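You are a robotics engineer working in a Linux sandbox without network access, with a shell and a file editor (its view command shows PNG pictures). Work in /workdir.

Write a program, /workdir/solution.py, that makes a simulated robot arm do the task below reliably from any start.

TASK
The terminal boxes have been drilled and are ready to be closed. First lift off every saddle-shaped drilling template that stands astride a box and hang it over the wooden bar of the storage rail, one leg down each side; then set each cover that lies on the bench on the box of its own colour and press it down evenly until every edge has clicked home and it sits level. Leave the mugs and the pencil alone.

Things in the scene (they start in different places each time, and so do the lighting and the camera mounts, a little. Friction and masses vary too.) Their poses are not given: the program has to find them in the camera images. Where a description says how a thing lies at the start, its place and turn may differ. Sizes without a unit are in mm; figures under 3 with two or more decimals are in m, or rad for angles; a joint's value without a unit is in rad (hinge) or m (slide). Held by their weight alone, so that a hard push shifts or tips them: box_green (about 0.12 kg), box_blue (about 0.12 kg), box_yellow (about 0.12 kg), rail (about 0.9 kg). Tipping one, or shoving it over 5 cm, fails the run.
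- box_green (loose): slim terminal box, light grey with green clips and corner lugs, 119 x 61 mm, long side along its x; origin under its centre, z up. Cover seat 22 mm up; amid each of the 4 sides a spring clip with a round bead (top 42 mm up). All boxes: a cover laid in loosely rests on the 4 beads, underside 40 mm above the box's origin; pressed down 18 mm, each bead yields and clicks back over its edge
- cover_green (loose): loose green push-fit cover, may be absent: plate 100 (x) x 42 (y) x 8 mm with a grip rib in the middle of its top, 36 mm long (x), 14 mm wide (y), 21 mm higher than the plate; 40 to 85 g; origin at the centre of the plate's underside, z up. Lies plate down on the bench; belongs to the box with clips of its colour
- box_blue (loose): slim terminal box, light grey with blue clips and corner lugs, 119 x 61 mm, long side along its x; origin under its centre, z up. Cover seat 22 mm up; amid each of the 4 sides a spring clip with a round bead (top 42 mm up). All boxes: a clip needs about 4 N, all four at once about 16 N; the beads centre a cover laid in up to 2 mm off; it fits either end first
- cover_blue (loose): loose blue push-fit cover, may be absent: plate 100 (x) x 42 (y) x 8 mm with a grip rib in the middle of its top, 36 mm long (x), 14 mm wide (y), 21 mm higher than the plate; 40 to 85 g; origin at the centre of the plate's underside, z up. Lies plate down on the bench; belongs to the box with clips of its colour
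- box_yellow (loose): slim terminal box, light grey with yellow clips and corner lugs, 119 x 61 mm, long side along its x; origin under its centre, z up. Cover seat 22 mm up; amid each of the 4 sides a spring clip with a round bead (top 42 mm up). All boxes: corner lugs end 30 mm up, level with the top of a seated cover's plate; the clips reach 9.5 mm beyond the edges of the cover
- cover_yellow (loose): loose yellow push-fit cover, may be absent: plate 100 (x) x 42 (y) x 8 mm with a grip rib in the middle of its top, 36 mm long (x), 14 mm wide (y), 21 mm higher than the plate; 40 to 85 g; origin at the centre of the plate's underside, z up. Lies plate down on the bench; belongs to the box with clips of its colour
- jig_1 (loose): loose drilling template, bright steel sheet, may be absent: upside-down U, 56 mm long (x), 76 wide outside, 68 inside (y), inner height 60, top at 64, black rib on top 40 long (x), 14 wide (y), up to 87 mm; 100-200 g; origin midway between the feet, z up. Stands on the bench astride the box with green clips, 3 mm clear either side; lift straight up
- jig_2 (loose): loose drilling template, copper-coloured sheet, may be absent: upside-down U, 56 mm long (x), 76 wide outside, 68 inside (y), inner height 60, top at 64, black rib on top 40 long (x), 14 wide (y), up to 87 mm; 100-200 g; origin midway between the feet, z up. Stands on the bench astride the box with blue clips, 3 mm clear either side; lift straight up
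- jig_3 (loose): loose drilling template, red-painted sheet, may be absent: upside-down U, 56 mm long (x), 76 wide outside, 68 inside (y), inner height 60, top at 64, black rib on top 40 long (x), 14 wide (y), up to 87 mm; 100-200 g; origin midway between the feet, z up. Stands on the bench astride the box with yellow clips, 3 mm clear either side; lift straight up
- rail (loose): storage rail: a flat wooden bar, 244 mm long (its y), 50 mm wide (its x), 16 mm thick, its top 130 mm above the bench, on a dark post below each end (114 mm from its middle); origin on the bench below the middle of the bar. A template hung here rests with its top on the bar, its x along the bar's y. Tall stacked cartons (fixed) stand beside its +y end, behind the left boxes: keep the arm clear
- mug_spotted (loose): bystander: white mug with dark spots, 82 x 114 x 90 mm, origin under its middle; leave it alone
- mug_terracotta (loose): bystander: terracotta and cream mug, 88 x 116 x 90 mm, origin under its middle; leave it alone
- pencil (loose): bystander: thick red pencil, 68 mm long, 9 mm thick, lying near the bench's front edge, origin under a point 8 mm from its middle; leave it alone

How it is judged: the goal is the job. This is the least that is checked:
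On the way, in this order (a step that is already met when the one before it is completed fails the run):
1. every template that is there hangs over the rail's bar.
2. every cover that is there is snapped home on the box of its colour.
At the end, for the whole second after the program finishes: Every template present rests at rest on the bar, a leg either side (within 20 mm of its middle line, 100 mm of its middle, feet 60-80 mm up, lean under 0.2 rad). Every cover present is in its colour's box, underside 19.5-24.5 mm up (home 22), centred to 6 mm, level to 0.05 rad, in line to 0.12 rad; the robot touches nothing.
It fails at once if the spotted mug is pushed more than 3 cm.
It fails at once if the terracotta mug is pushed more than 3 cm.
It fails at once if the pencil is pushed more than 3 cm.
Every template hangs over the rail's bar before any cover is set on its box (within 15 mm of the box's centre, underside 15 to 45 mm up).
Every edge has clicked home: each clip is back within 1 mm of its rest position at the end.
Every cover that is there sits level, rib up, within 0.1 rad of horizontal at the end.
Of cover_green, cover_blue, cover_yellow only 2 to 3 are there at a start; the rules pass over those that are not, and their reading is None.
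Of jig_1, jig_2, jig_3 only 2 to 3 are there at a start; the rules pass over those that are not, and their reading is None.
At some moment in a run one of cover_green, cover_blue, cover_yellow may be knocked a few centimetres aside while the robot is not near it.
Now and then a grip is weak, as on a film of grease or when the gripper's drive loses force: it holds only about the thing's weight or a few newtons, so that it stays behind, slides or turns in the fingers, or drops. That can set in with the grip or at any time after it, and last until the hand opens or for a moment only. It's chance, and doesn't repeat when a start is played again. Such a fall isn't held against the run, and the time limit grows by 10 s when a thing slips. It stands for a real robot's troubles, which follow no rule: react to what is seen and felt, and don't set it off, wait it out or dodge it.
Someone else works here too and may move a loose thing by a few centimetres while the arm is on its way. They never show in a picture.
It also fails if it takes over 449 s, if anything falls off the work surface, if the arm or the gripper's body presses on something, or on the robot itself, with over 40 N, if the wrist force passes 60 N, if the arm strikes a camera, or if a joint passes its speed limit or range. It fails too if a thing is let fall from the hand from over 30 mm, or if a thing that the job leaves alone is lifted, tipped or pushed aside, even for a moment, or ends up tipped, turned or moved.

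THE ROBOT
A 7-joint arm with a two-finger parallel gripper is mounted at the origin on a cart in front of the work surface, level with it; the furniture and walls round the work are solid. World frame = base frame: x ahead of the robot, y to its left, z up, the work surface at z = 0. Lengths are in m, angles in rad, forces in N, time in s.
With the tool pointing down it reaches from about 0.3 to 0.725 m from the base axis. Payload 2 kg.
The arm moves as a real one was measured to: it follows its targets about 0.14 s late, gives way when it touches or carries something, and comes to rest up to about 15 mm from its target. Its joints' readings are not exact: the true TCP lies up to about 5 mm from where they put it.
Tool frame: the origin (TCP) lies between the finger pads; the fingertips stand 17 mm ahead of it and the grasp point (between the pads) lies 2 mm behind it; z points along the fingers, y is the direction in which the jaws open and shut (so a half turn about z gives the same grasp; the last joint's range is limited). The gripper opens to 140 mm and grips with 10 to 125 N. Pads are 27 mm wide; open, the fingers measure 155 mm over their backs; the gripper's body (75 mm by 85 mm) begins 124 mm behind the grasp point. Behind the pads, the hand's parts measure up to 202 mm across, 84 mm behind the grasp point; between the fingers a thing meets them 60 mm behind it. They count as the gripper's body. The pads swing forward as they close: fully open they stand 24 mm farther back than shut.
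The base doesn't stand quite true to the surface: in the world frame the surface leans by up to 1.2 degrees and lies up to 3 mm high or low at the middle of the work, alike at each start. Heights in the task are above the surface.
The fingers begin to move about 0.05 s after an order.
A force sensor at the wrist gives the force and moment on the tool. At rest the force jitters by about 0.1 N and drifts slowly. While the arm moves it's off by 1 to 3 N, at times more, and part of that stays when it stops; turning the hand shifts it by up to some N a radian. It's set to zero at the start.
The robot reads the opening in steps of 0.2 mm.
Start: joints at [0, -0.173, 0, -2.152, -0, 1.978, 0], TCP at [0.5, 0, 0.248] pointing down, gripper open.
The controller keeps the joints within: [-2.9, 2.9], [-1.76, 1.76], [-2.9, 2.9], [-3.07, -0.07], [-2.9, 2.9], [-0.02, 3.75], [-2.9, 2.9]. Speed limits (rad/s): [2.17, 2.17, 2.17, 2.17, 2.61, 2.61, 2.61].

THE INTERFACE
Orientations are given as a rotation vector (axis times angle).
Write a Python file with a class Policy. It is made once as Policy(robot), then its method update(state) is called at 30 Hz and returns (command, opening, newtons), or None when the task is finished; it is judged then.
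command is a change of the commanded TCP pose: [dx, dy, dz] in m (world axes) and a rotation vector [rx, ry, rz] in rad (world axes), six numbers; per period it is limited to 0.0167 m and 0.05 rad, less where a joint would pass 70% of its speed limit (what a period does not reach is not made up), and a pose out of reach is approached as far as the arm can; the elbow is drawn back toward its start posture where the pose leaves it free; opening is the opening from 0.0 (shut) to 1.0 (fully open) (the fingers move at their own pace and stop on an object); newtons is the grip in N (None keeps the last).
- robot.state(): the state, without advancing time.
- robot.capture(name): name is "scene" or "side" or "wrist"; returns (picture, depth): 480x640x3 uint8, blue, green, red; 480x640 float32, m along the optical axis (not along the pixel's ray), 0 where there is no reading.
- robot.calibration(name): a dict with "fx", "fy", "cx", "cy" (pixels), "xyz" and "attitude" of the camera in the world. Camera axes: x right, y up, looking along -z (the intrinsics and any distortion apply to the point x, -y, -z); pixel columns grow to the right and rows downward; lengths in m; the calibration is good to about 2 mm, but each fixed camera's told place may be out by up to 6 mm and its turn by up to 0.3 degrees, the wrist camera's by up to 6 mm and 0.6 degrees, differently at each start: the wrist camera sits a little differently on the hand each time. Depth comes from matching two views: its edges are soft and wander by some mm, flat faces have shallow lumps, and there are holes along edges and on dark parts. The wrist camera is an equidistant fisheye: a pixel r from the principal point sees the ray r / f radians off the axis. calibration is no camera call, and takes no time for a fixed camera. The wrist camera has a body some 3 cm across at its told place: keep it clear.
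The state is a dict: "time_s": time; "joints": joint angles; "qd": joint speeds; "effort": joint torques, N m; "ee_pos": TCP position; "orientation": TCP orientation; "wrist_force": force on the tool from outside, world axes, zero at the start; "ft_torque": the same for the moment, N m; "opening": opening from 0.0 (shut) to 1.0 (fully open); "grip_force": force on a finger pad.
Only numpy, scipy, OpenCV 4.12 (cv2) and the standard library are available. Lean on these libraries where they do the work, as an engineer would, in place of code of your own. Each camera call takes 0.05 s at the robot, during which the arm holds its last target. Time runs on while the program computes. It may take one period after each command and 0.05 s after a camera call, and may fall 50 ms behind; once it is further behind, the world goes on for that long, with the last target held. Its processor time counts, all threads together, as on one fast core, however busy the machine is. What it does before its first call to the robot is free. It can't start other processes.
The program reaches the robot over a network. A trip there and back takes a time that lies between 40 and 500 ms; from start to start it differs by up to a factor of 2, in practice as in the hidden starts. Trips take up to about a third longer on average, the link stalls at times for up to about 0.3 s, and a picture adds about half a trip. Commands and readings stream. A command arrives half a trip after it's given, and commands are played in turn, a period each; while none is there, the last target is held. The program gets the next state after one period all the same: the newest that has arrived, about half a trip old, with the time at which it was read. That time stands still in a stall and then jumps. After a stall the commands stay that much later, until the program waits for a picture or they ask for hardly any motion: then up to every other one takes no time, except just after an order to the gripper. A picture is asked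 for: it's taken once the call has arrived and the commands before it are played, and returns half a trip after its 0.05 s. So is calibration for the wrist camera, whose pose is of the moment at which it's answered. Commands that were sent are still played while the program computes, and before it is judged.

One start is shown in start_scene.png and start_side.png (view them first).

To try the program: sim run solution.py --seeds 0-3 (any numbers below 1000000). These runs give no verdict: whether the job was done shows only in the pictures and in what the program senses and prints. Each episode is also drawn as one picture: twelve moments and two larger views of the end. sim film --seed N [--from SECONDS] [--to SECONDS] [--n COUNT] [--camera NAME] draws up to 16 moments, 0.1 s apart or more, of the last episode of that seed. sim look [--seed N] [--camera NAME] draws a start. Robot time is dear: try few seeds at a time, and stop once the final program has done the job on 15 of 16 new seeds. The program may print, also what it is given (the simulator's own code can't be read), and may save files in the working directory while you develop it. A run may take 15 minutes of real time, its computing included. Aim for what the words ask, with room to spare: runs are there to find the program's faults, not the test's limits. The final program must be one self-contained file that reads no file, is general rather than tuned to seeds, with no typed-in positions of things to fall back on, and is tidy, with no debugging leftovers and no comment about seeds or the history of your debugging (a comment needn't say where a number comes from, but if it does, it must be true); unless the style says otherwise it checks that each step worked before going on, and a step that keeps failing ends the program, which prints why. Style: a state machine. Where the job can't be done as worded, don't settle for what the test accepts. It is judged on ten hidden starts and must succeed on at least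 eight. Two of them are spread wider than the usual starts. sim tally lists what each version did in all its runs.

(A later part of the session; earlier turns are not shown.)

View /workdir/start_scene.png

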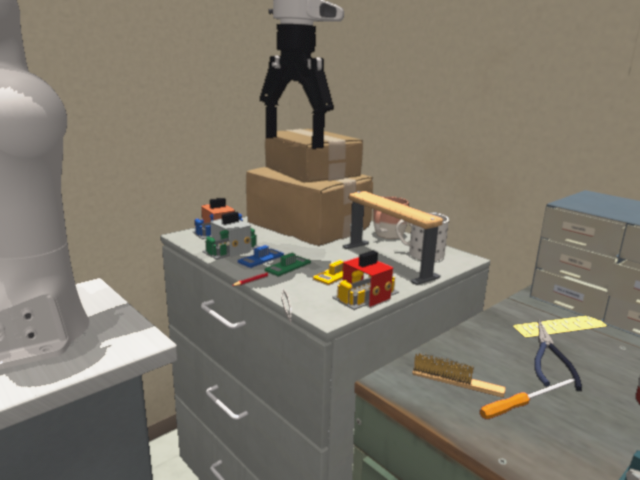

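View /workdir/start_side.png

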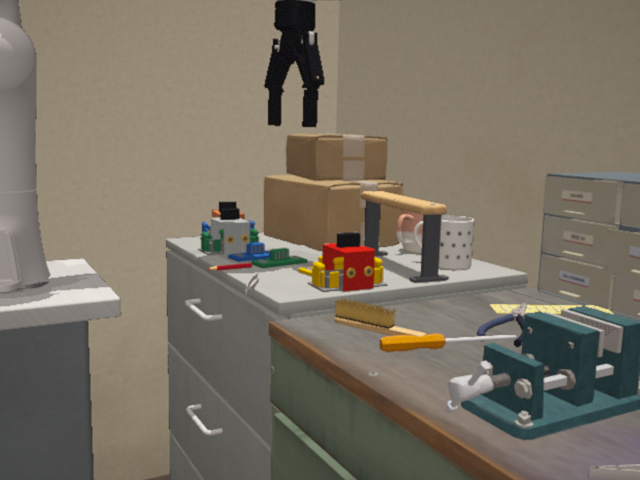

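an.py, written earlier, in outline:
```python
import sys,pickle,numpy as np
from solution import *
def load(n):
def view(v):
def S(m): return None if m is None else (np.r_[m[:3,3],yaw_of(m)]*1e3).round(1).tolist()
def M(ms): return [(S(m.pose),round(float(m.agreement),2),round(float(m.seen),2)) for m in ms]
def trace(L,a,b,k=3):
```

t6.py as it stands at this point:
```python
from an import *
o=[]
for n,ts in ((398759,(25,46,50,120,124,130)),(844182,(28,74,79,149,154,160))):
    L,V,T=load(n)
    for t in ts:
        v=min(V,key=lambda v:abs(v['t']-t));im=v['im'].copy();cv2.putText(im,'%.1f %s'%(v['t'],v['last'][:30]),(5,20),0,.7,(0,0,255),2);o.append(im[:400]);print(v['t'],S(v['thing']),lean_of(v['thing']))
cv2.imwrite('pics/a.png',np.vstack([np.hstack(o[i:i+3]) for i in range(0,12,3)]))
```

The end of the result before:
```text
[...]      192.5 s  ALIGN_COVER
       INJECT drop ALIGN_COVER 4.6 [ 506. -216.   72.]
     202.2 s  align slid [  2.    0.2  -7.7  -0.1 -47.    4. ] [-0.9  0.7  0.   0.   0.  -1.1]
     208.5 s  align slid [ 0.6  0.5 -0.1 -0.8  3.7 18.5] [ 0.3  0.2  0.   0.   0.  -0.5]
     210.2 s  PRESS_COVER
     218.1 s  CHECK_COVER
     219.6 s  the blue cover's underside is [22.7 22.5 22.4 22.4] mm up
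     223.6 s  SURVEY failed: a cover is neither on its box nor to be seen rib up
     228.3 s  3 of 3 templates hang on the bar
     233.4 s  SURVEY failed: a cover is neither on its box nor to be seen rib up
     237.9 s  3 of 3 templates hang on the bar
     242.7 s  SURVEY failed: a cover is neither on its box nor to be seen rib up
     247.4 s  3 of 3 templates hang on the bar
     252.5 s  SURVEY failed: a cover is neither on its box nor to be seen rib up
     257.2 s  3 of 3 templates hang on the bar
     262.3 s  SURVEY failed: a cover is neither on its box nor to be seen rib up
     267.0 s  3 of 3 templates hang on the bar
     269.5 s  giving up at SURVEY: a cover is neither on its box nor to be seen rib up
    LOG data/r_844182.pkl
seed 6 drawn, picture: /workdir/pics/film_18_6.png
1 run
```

```bash
cd /workdir; cat > t6.py <<'E'
from an import *
o=[]
for n,ts in ((398759,(112,120,145,170)),(844182,(165,169,172,177,181,185,188,192))):
    L,V,T=load(n)
    for t in ts:
        v=min(V,key=lambda v:abs(v['t']-t));im=v['im'].copy();cv2.putText(im,'%.1f %s'%(v['t'],v['last'][:30]),(5,20),0,.7,(0,0,255),2);o.append(im[:400]);print(v['t'],S(v['thing']),lean_of(v['thing']))
        if t==170: print(view(v)[1].search(BAR)[0][1:])
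cv2.imwrite('pics/a.png',np.vstack([np.hstack(o[i:i+3]) for i in range(0,12,3)]))
E
python3 t6.py; sim film --seed 5 --from 116 --to 142 --n 12 --camera scene
```

View /workdir/pics/a.png

```text
112.1833 [522.6, -83.5, 0.0, -68.5] 0.0
118.2083 [506.9, -26.0, 0.0, 1554.0] 0.0
145.5333 [506.9, -26.0, 0.0, 1554.0] 0.0
170.275 [495.7, -35.6, 0.0, 1137.8] 1.4901161193847656e-08
(np.float32(0.8037871), np.float32(0.19464591), np.float32(0.8037871), np.float32(0.19464591))
165.9417 [491.4, 68.1, 0.0, 166.9] 0.0
169.8833 [448.7, -30.9, 0.0, 479.4] 0.0
172.3167 [448.5, -31.3, 0.0, 486.6] 0.0
177.3583 [448.4, -31.3, 0.0, 487.0] 1.4901161193847656e-08
181.825 [448.4, -31.3, 0.0, 487.0] 1.4901161193847656e-08
185.625 [447.5, -29.7, 0.0, 475.6] 0.0
188.025 [447.7, -30.4, 0.0, 480.8] 0.0
192.5333 [447.6, -30.2, 0.0, 481.2] 1.4901161193847656e-08
picture: /workdir/pics/part_0_5.png
```

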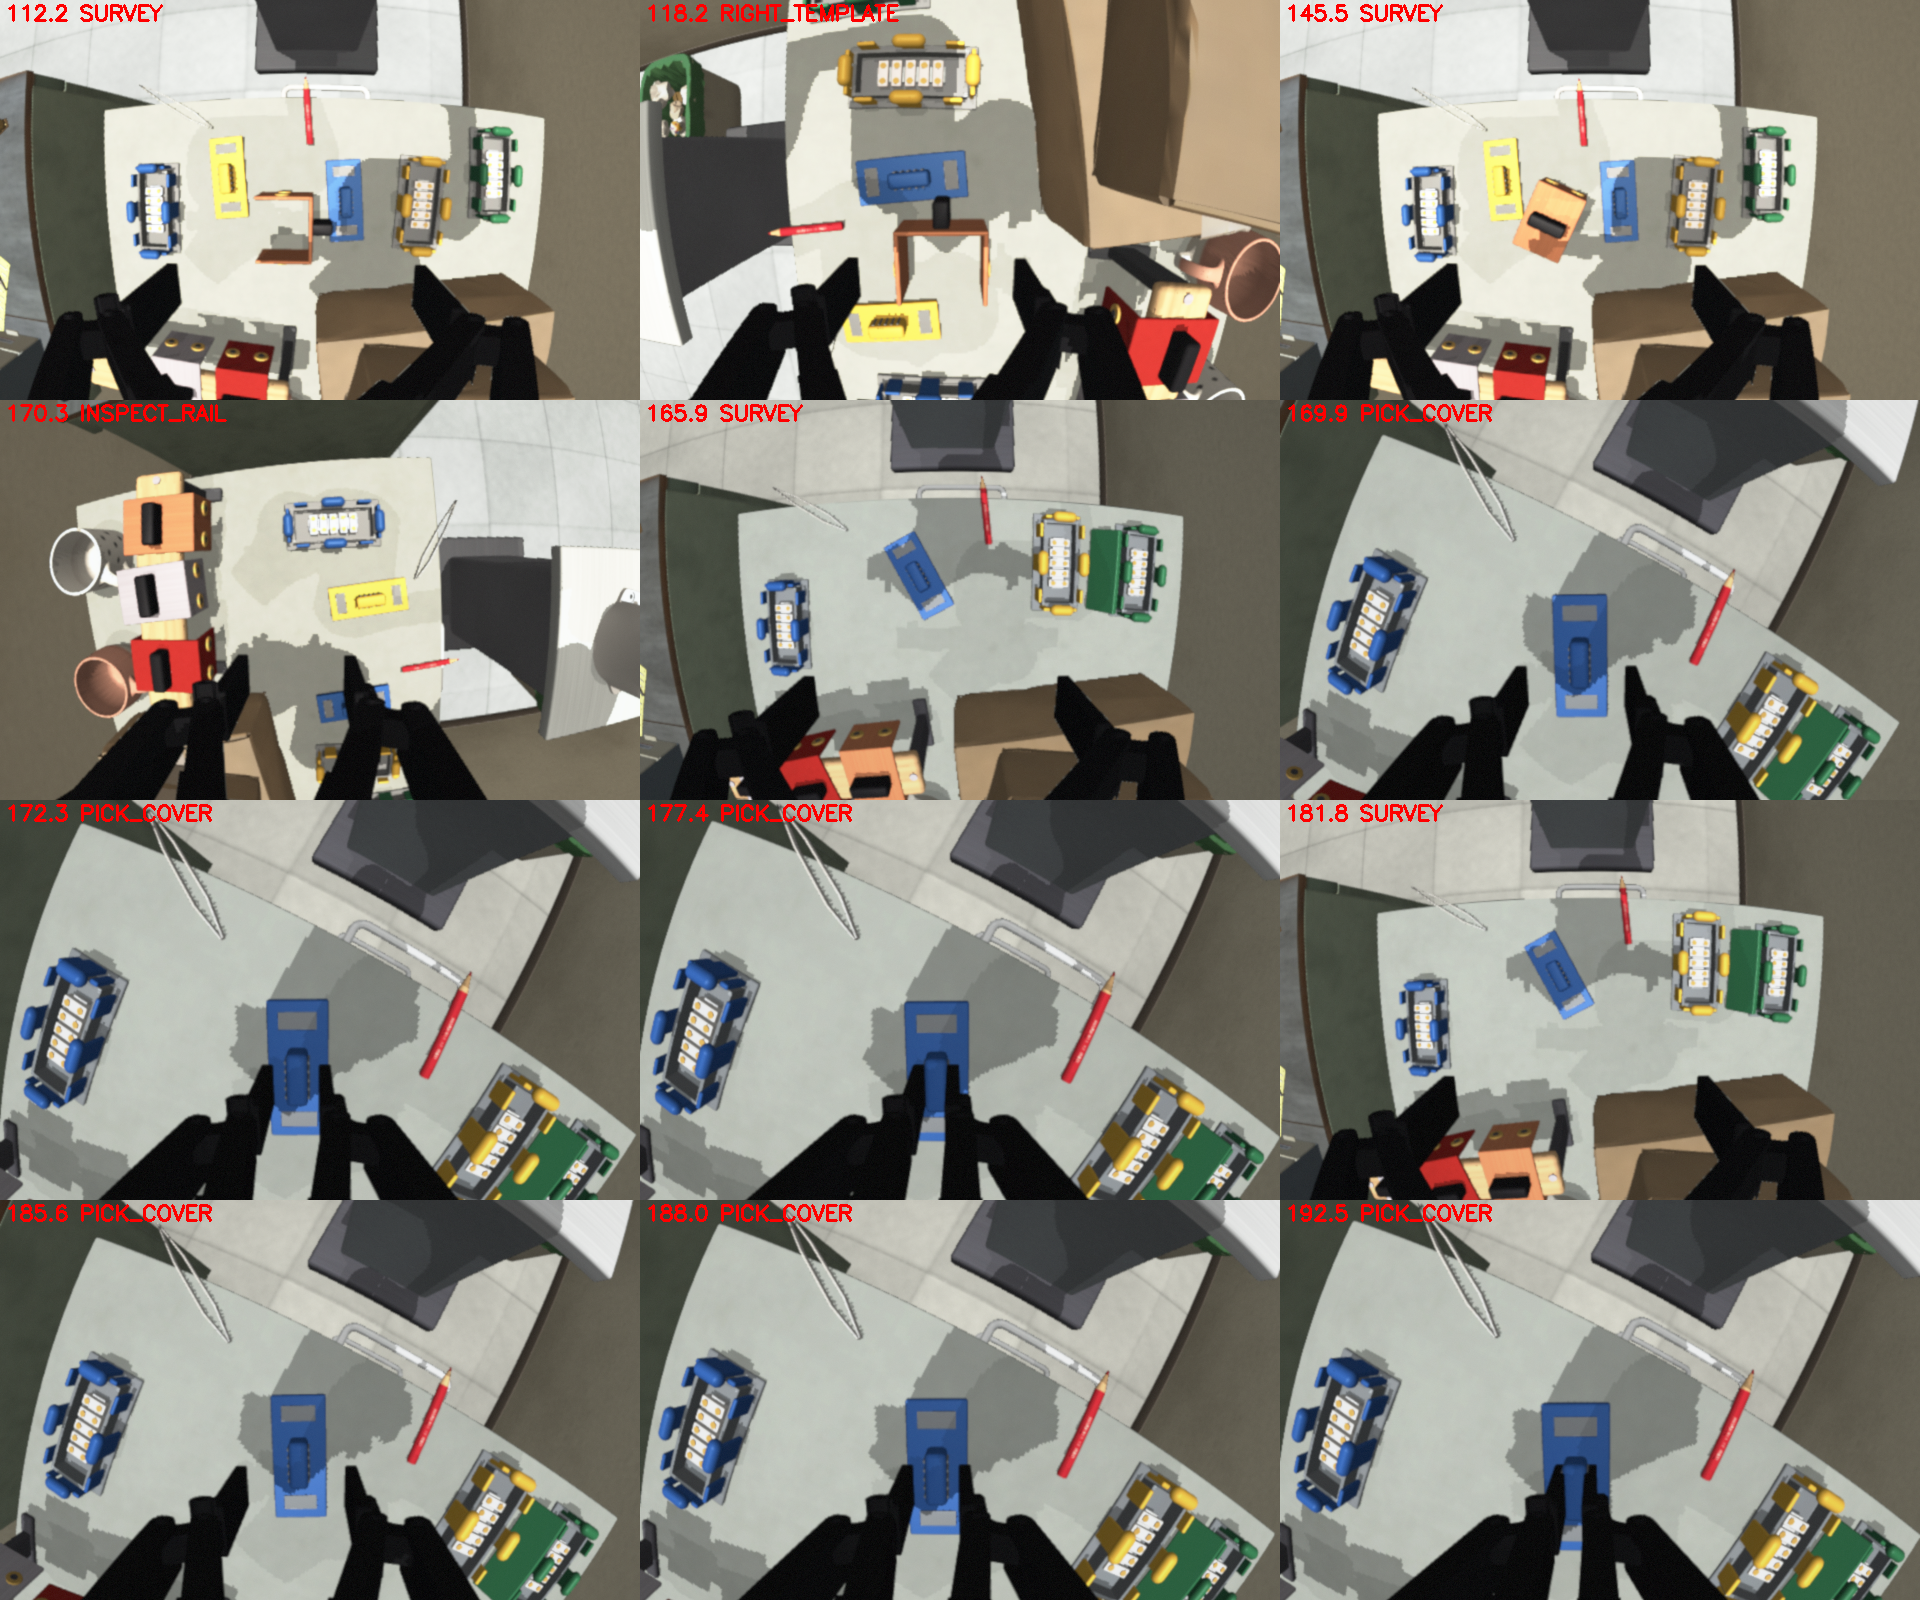

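```bash
cd /workdir; cat > t9.py <<'E'
from an import *
for n in (767398,283012,746508,844182):
  L,V,_=load(n)
  for i,v in enumerate(V):
    if v['last'].lower().startswith('align') and (inv(v['bench'])@v['hand'])[2,3]<.082:
        w,s=view(v);c=v['colour'];b=view(V[i-1])[1].trace_box(v['boxes'][c],c)
        if b is None: continue
        m=s.refine(BOX,b,c);t=s.trace_box(b,c,.001)
        print(n,c,difference(m.pose,b)[[0,1,5]]*1e3,np.round(m[1:3],2).tolist(),difference(t,b)[[0,1,5]]*1e3)
        for dx,dy in ((2,0),(-2,0),(0,2),(1.5,-1.5),(6,0),(-6,0),(12,0),(-12,0),(25,0),(0,8),(0,25)):
            st=b@flat(dx*1e-3,dy*1e-3);m=s.refine(BOX,st,c);u=s.trace_box(st,c,.001)
            print('    (%g,%g) ref %.1f/%.2f tr %s'%(dx,dy,apart(m.pose,st)*1e3,m.agreement,None if u is None else '%.1f|%.1f'%(apart(u,st)*1e3,apart(u,t)*1e3)),end='')
        print()
E
python3 t9.py
```

```text
767398 blue [-0.1 -0.2 -3.4] [0.8100000023841858, 0.4099999964237213] [ 0.0 -0.5 -3.1]
    (2,0) ref 2.1/0.80 tr 2.0|0.0    (-2,0) ref 1.9/0.80 tr 2.1|0.0    (0,2) ref 2.1/0.80 tr 2.4|0.0    (1.5,-1.5) ref 2.0/0.78 tr 1.8|0.0    (6,0) ref 6.0/0.80 tr 4.0|1.9    (-6,0) ref 5.7/0.79 tr 5.8|0.3    (12,0) ref 11.8/0.79 tr None    (-12,0) ref 11.6/0.78 tr None    (25,0) ref 24.7/0.49 tr None    (0,8) ref 7.9/0.81 tr None    (0,25) ref 24.5/0.80 tr None
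767398 green [-0.1  0.1 -2.1] [0.8100000023841858, 0.41999998688697815] [-0.2  0.2 -0.0]
    (2,0) ref 2.0/0.81 tr 2.2|0.0    (-2,0) ref 1.9/0.80 tr 1.8|0.0    (0,2) ref 1.8/0.81 tr 1.8|0.0    (1.5,-1.5) ref 2.2/0.80 tr 2.4|0.0    (6,0) ref 5.9/0.80 tr 4.6|1.6    (-6,0) ref 5.8/0.80 tr 5.7|0.1    (12,0) ref 11.7/0.80 tr None    (-12,0) ref 11.7/0.79 tr None    (25,0) ref 4.5/-0.88 tr None    (0,8) ref 7.7/0.81 tr None    (0,25) ref 24.2/0.79 tr None
767398 yellow [-0.0 -0.1 -2.9] [0.8600000143051147, 0.4699999988079071] [-0.4  0.0 -0.8]
    (2,0) ref 2.0/0.85 tr 2.4|0.0    (-2,0) ref 1.9/0.86 tr 1.6|0.0    (0,2) ref 2.0/0.85 tr 2.0|0.0    (1.5,-1.5) ref 2.0/0.86 tr 2.4|0.0    (6,0) ref 5.8/0.86 tr 3.7|2.7    (-6,0) ref 5.8/0.86 tr 4.9|0.7    (12,0) ref 11.7/0.86 tr None    (-12,0) ref 11.8/0.85 tr 4.8|6.8    (25,0) ref 11.8/-0.74 tr None    (0,8) ref 7.8/0.85 tr None    (0,25) ref 24.4/0.84 tr None
283012 blue [-0.2  0.6 -2.7] [0.75, 0.38999998569488525] [-0.7  0.9 -0.4]
    (2,0) ref 2.2/0.75 tr 2.8|0.0    (-2,0) ref 1.9/0.76 tr 1.6|0.0    (0,2) ref 1.3/0.75 tr 1.3|0.0    (1.5,-1.5) ref 2.7/0.75 tr None    (6,0) ref 6.0/0.76 tr 4.6|2.1    (-6,0) ref 5.7/0.75 tr 4.5|1.0    (12,0) ref 11.8/0.75 tr None    (-12,0) ref 11.5/0.75 tr None    (25,0) ref 11.7/-0.93 tr None    (0,8) ref 7.1/0.75 tr None    (0,25) ref 23.6/0.73 tr None
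283012 green [-0.3  0.4 -2.7] [0.7900000214576721, 0.41999998688697815] [-0.9  0.5  0.0]
    (2,0) ref 2.2/0.79 tr 2.9|0.0    (-2,0) ref 1.8/0.78 tr 1.3|0.0    (0,2) ref 1.6/0.80 tr 1.7|0.0    (1.5,-1.5) ref 2.6/0.77 tr 3.1|0.0    (6,0) ref 6.1/0.77 tr 4.1|2.8    (-6,0) ref 5.6/0.77 tr 5.2|0.0    (12,0) ref 12.0/0.78 tr None    (-12,0) ref 11.3/0.77 tr None    (25,0) ref 12.7/-0.98 tr None    (0,8) ref 7.4/0.79 tr None    (0,25) ref 24.0/0.78 tr None
283012 yellow [0.3 0.2 4.6] [0.75, 0.3700000047683716] [ 0.2 -0.3 -0.2]
    (2,0) ref 1.7/0.74 tr 1.9|0.0    (-2,0) ref 2.3/0.75 tr 2.1|0.0    (0,2) ref 1.8/0.75 tr 2.3|0.0    (1.5,-1.5) ref 1.9/0.75 tr 1.8|0.0    (6,0) ref 5.6/0.75 tr 2.4|3.5    (-6,0) ref 6.3/0.75 tr 5.9|0.2    (12,0) ref 11.5/0.75 tr None    (-12,0) ref 12.1/0.75 tr 6.8|5.3    (25,0) ref 3.5/-0.82 tr None    (0,8) ref 7.7/0.74 tr None    (0,25) ref 24.2/0.72 tr None
746508 green [0.5 0.8 6.9] [0.7799999713897705, 0.41999998688697815] [-0.3  0.6 -0.2]
    (2,0) ref 1.7/0.77 tr 2.4|0.0    (-2,0) ref 2.5/0.78 tr 1.7|0.0    (0,2) ref 1.2/0.78 tr 1.5|0.0    (1.5,-1.5) ref 2.4/0.77 tr 2.8|0.0    (6,0) ref 5.6/0.76 tr 3.6|2.9    (-6,0) ref 6.2/0.77 tr 5.4|0.2    (12,0) ref 11.4/0.78 tr None    (-12,0) ref 12.1/0.79 tr 4.9|6.7    (25,0) ref 4.0/-0.87 tr None    (0,8) ref 7.1/0.78 tr None    (0,25) ref 23.6/0.76 tr None
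746508 yellow [ 0.4 -0.3 -2.1] [0.75, 0.4000000059604645] [-0.1 -0.3 -0.4]
    (2,0) ref 1.6/0.75 tr 2.1|0.0    (-2,0) ref 2.3/0.74 tr 2.0|0.1    (0,2) ref 2.3/0.75 tr 2.3|0.0    (1.5,-1.5) ref 1.5/0.74 tr 2.0|0.0    (6,0) ref 5.4/0.75 tr None    (-6,0) ref 6.2/0.74 tr 5.9|0.0    (12,0) ref 11.2/0.75 tr None    (-12,0) ref 12.0/0.74 tr 5.8|6.1    (25,0) ref 24.6/0.45 tr None    (0,8) ref 8.1/0.74 tr None    (0,25) ref 24.5/0.74 tr None
844182 green [-1.5 -0.4 -4.0] [0.800000011920929, 0.6399999856948853] [-0.8  0.3 -0.4]
    (2,0) ref 3.6/0.80 tr 2.8|0.0    (-2,0) ref 0.7/0.80 tr 1.2|0.0    (0,2) ref 2.9/0.80 tr 1.9|0.0    (1.5,-1.5) ref 3.2/0.80 tr 2.9|0.0    (6,0) ref 7.5/0.80 tr 6.7|0.2    (-6,0) ref 4.4/0.80 tr 5.2|0.0    (12,0) ref 13.4/0.80 tr None    (-12,0) ref 10.4/0.80 tr 5.3|5.9    (25,0) ref 27.7/-0.35 tr None    (0,8) ref 8.5/0.80 tr None    (0,25) ref 25.2/0.78 tr None
844182 blue [-0.1  0.5 -7.9] [0.8399999737739563, 0.5699999928474426] [ 0.5 -0.4  0.0]
    (2,0) ref 2.2/0.84 tr 1.5|0.0    (-2,0) ref 1.8/0.84 tr 2.6|0.0    (0,2) ref 1.5/0.84 tr 2.4|0.0    (1.5,-1.5) ref 2.6/0.84 tr 1.5|0.0    (6,0) ref 6.2/0.84 tr 4.5|1.1    (-6,0) ref 5.8/0.83 tr 0.6|6.9    (12,0) ref 12.1/0.83 tr None    (-12,0) ref 11.6/0.84 tr 5.7|6.8    (25,0) ref 24.9/-0.37 tr None    (0,8) ref 7.4/0.85 tr None    (0,25) ref 24.1/0.83 tr None
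844182 blue [-0.5  0.4 -6.0] [0.7300000190734863, 0.5199999809265137] [-0.9  0.7 -1.1]
    (2,0) ref 2.5/0.74 tr 3.0|0.0    (-2,0) ref 1.5/0.72 tr 1.3|0.0    (0,2) ref 1.6/0.73 tr 1.6|0.0    (1.5,-1.5) ref 2.7/0.71 tr 3.3|0.0    (6,0) ref 6.3/0.73 tr 2.7|4.4    (-6,0) ref 5.3/0.71 tr 5.1|0.0    (12,0) ref 12.2/0.71 tr None    (-12,0) ref 11.1/0.71 tr 5.3|5.8    (25,0) ref 25.4/0.49 tr None    (0,8) ref 7.4/0.73 tr None    (0,25) ref 24.0/0.73 tr None
```

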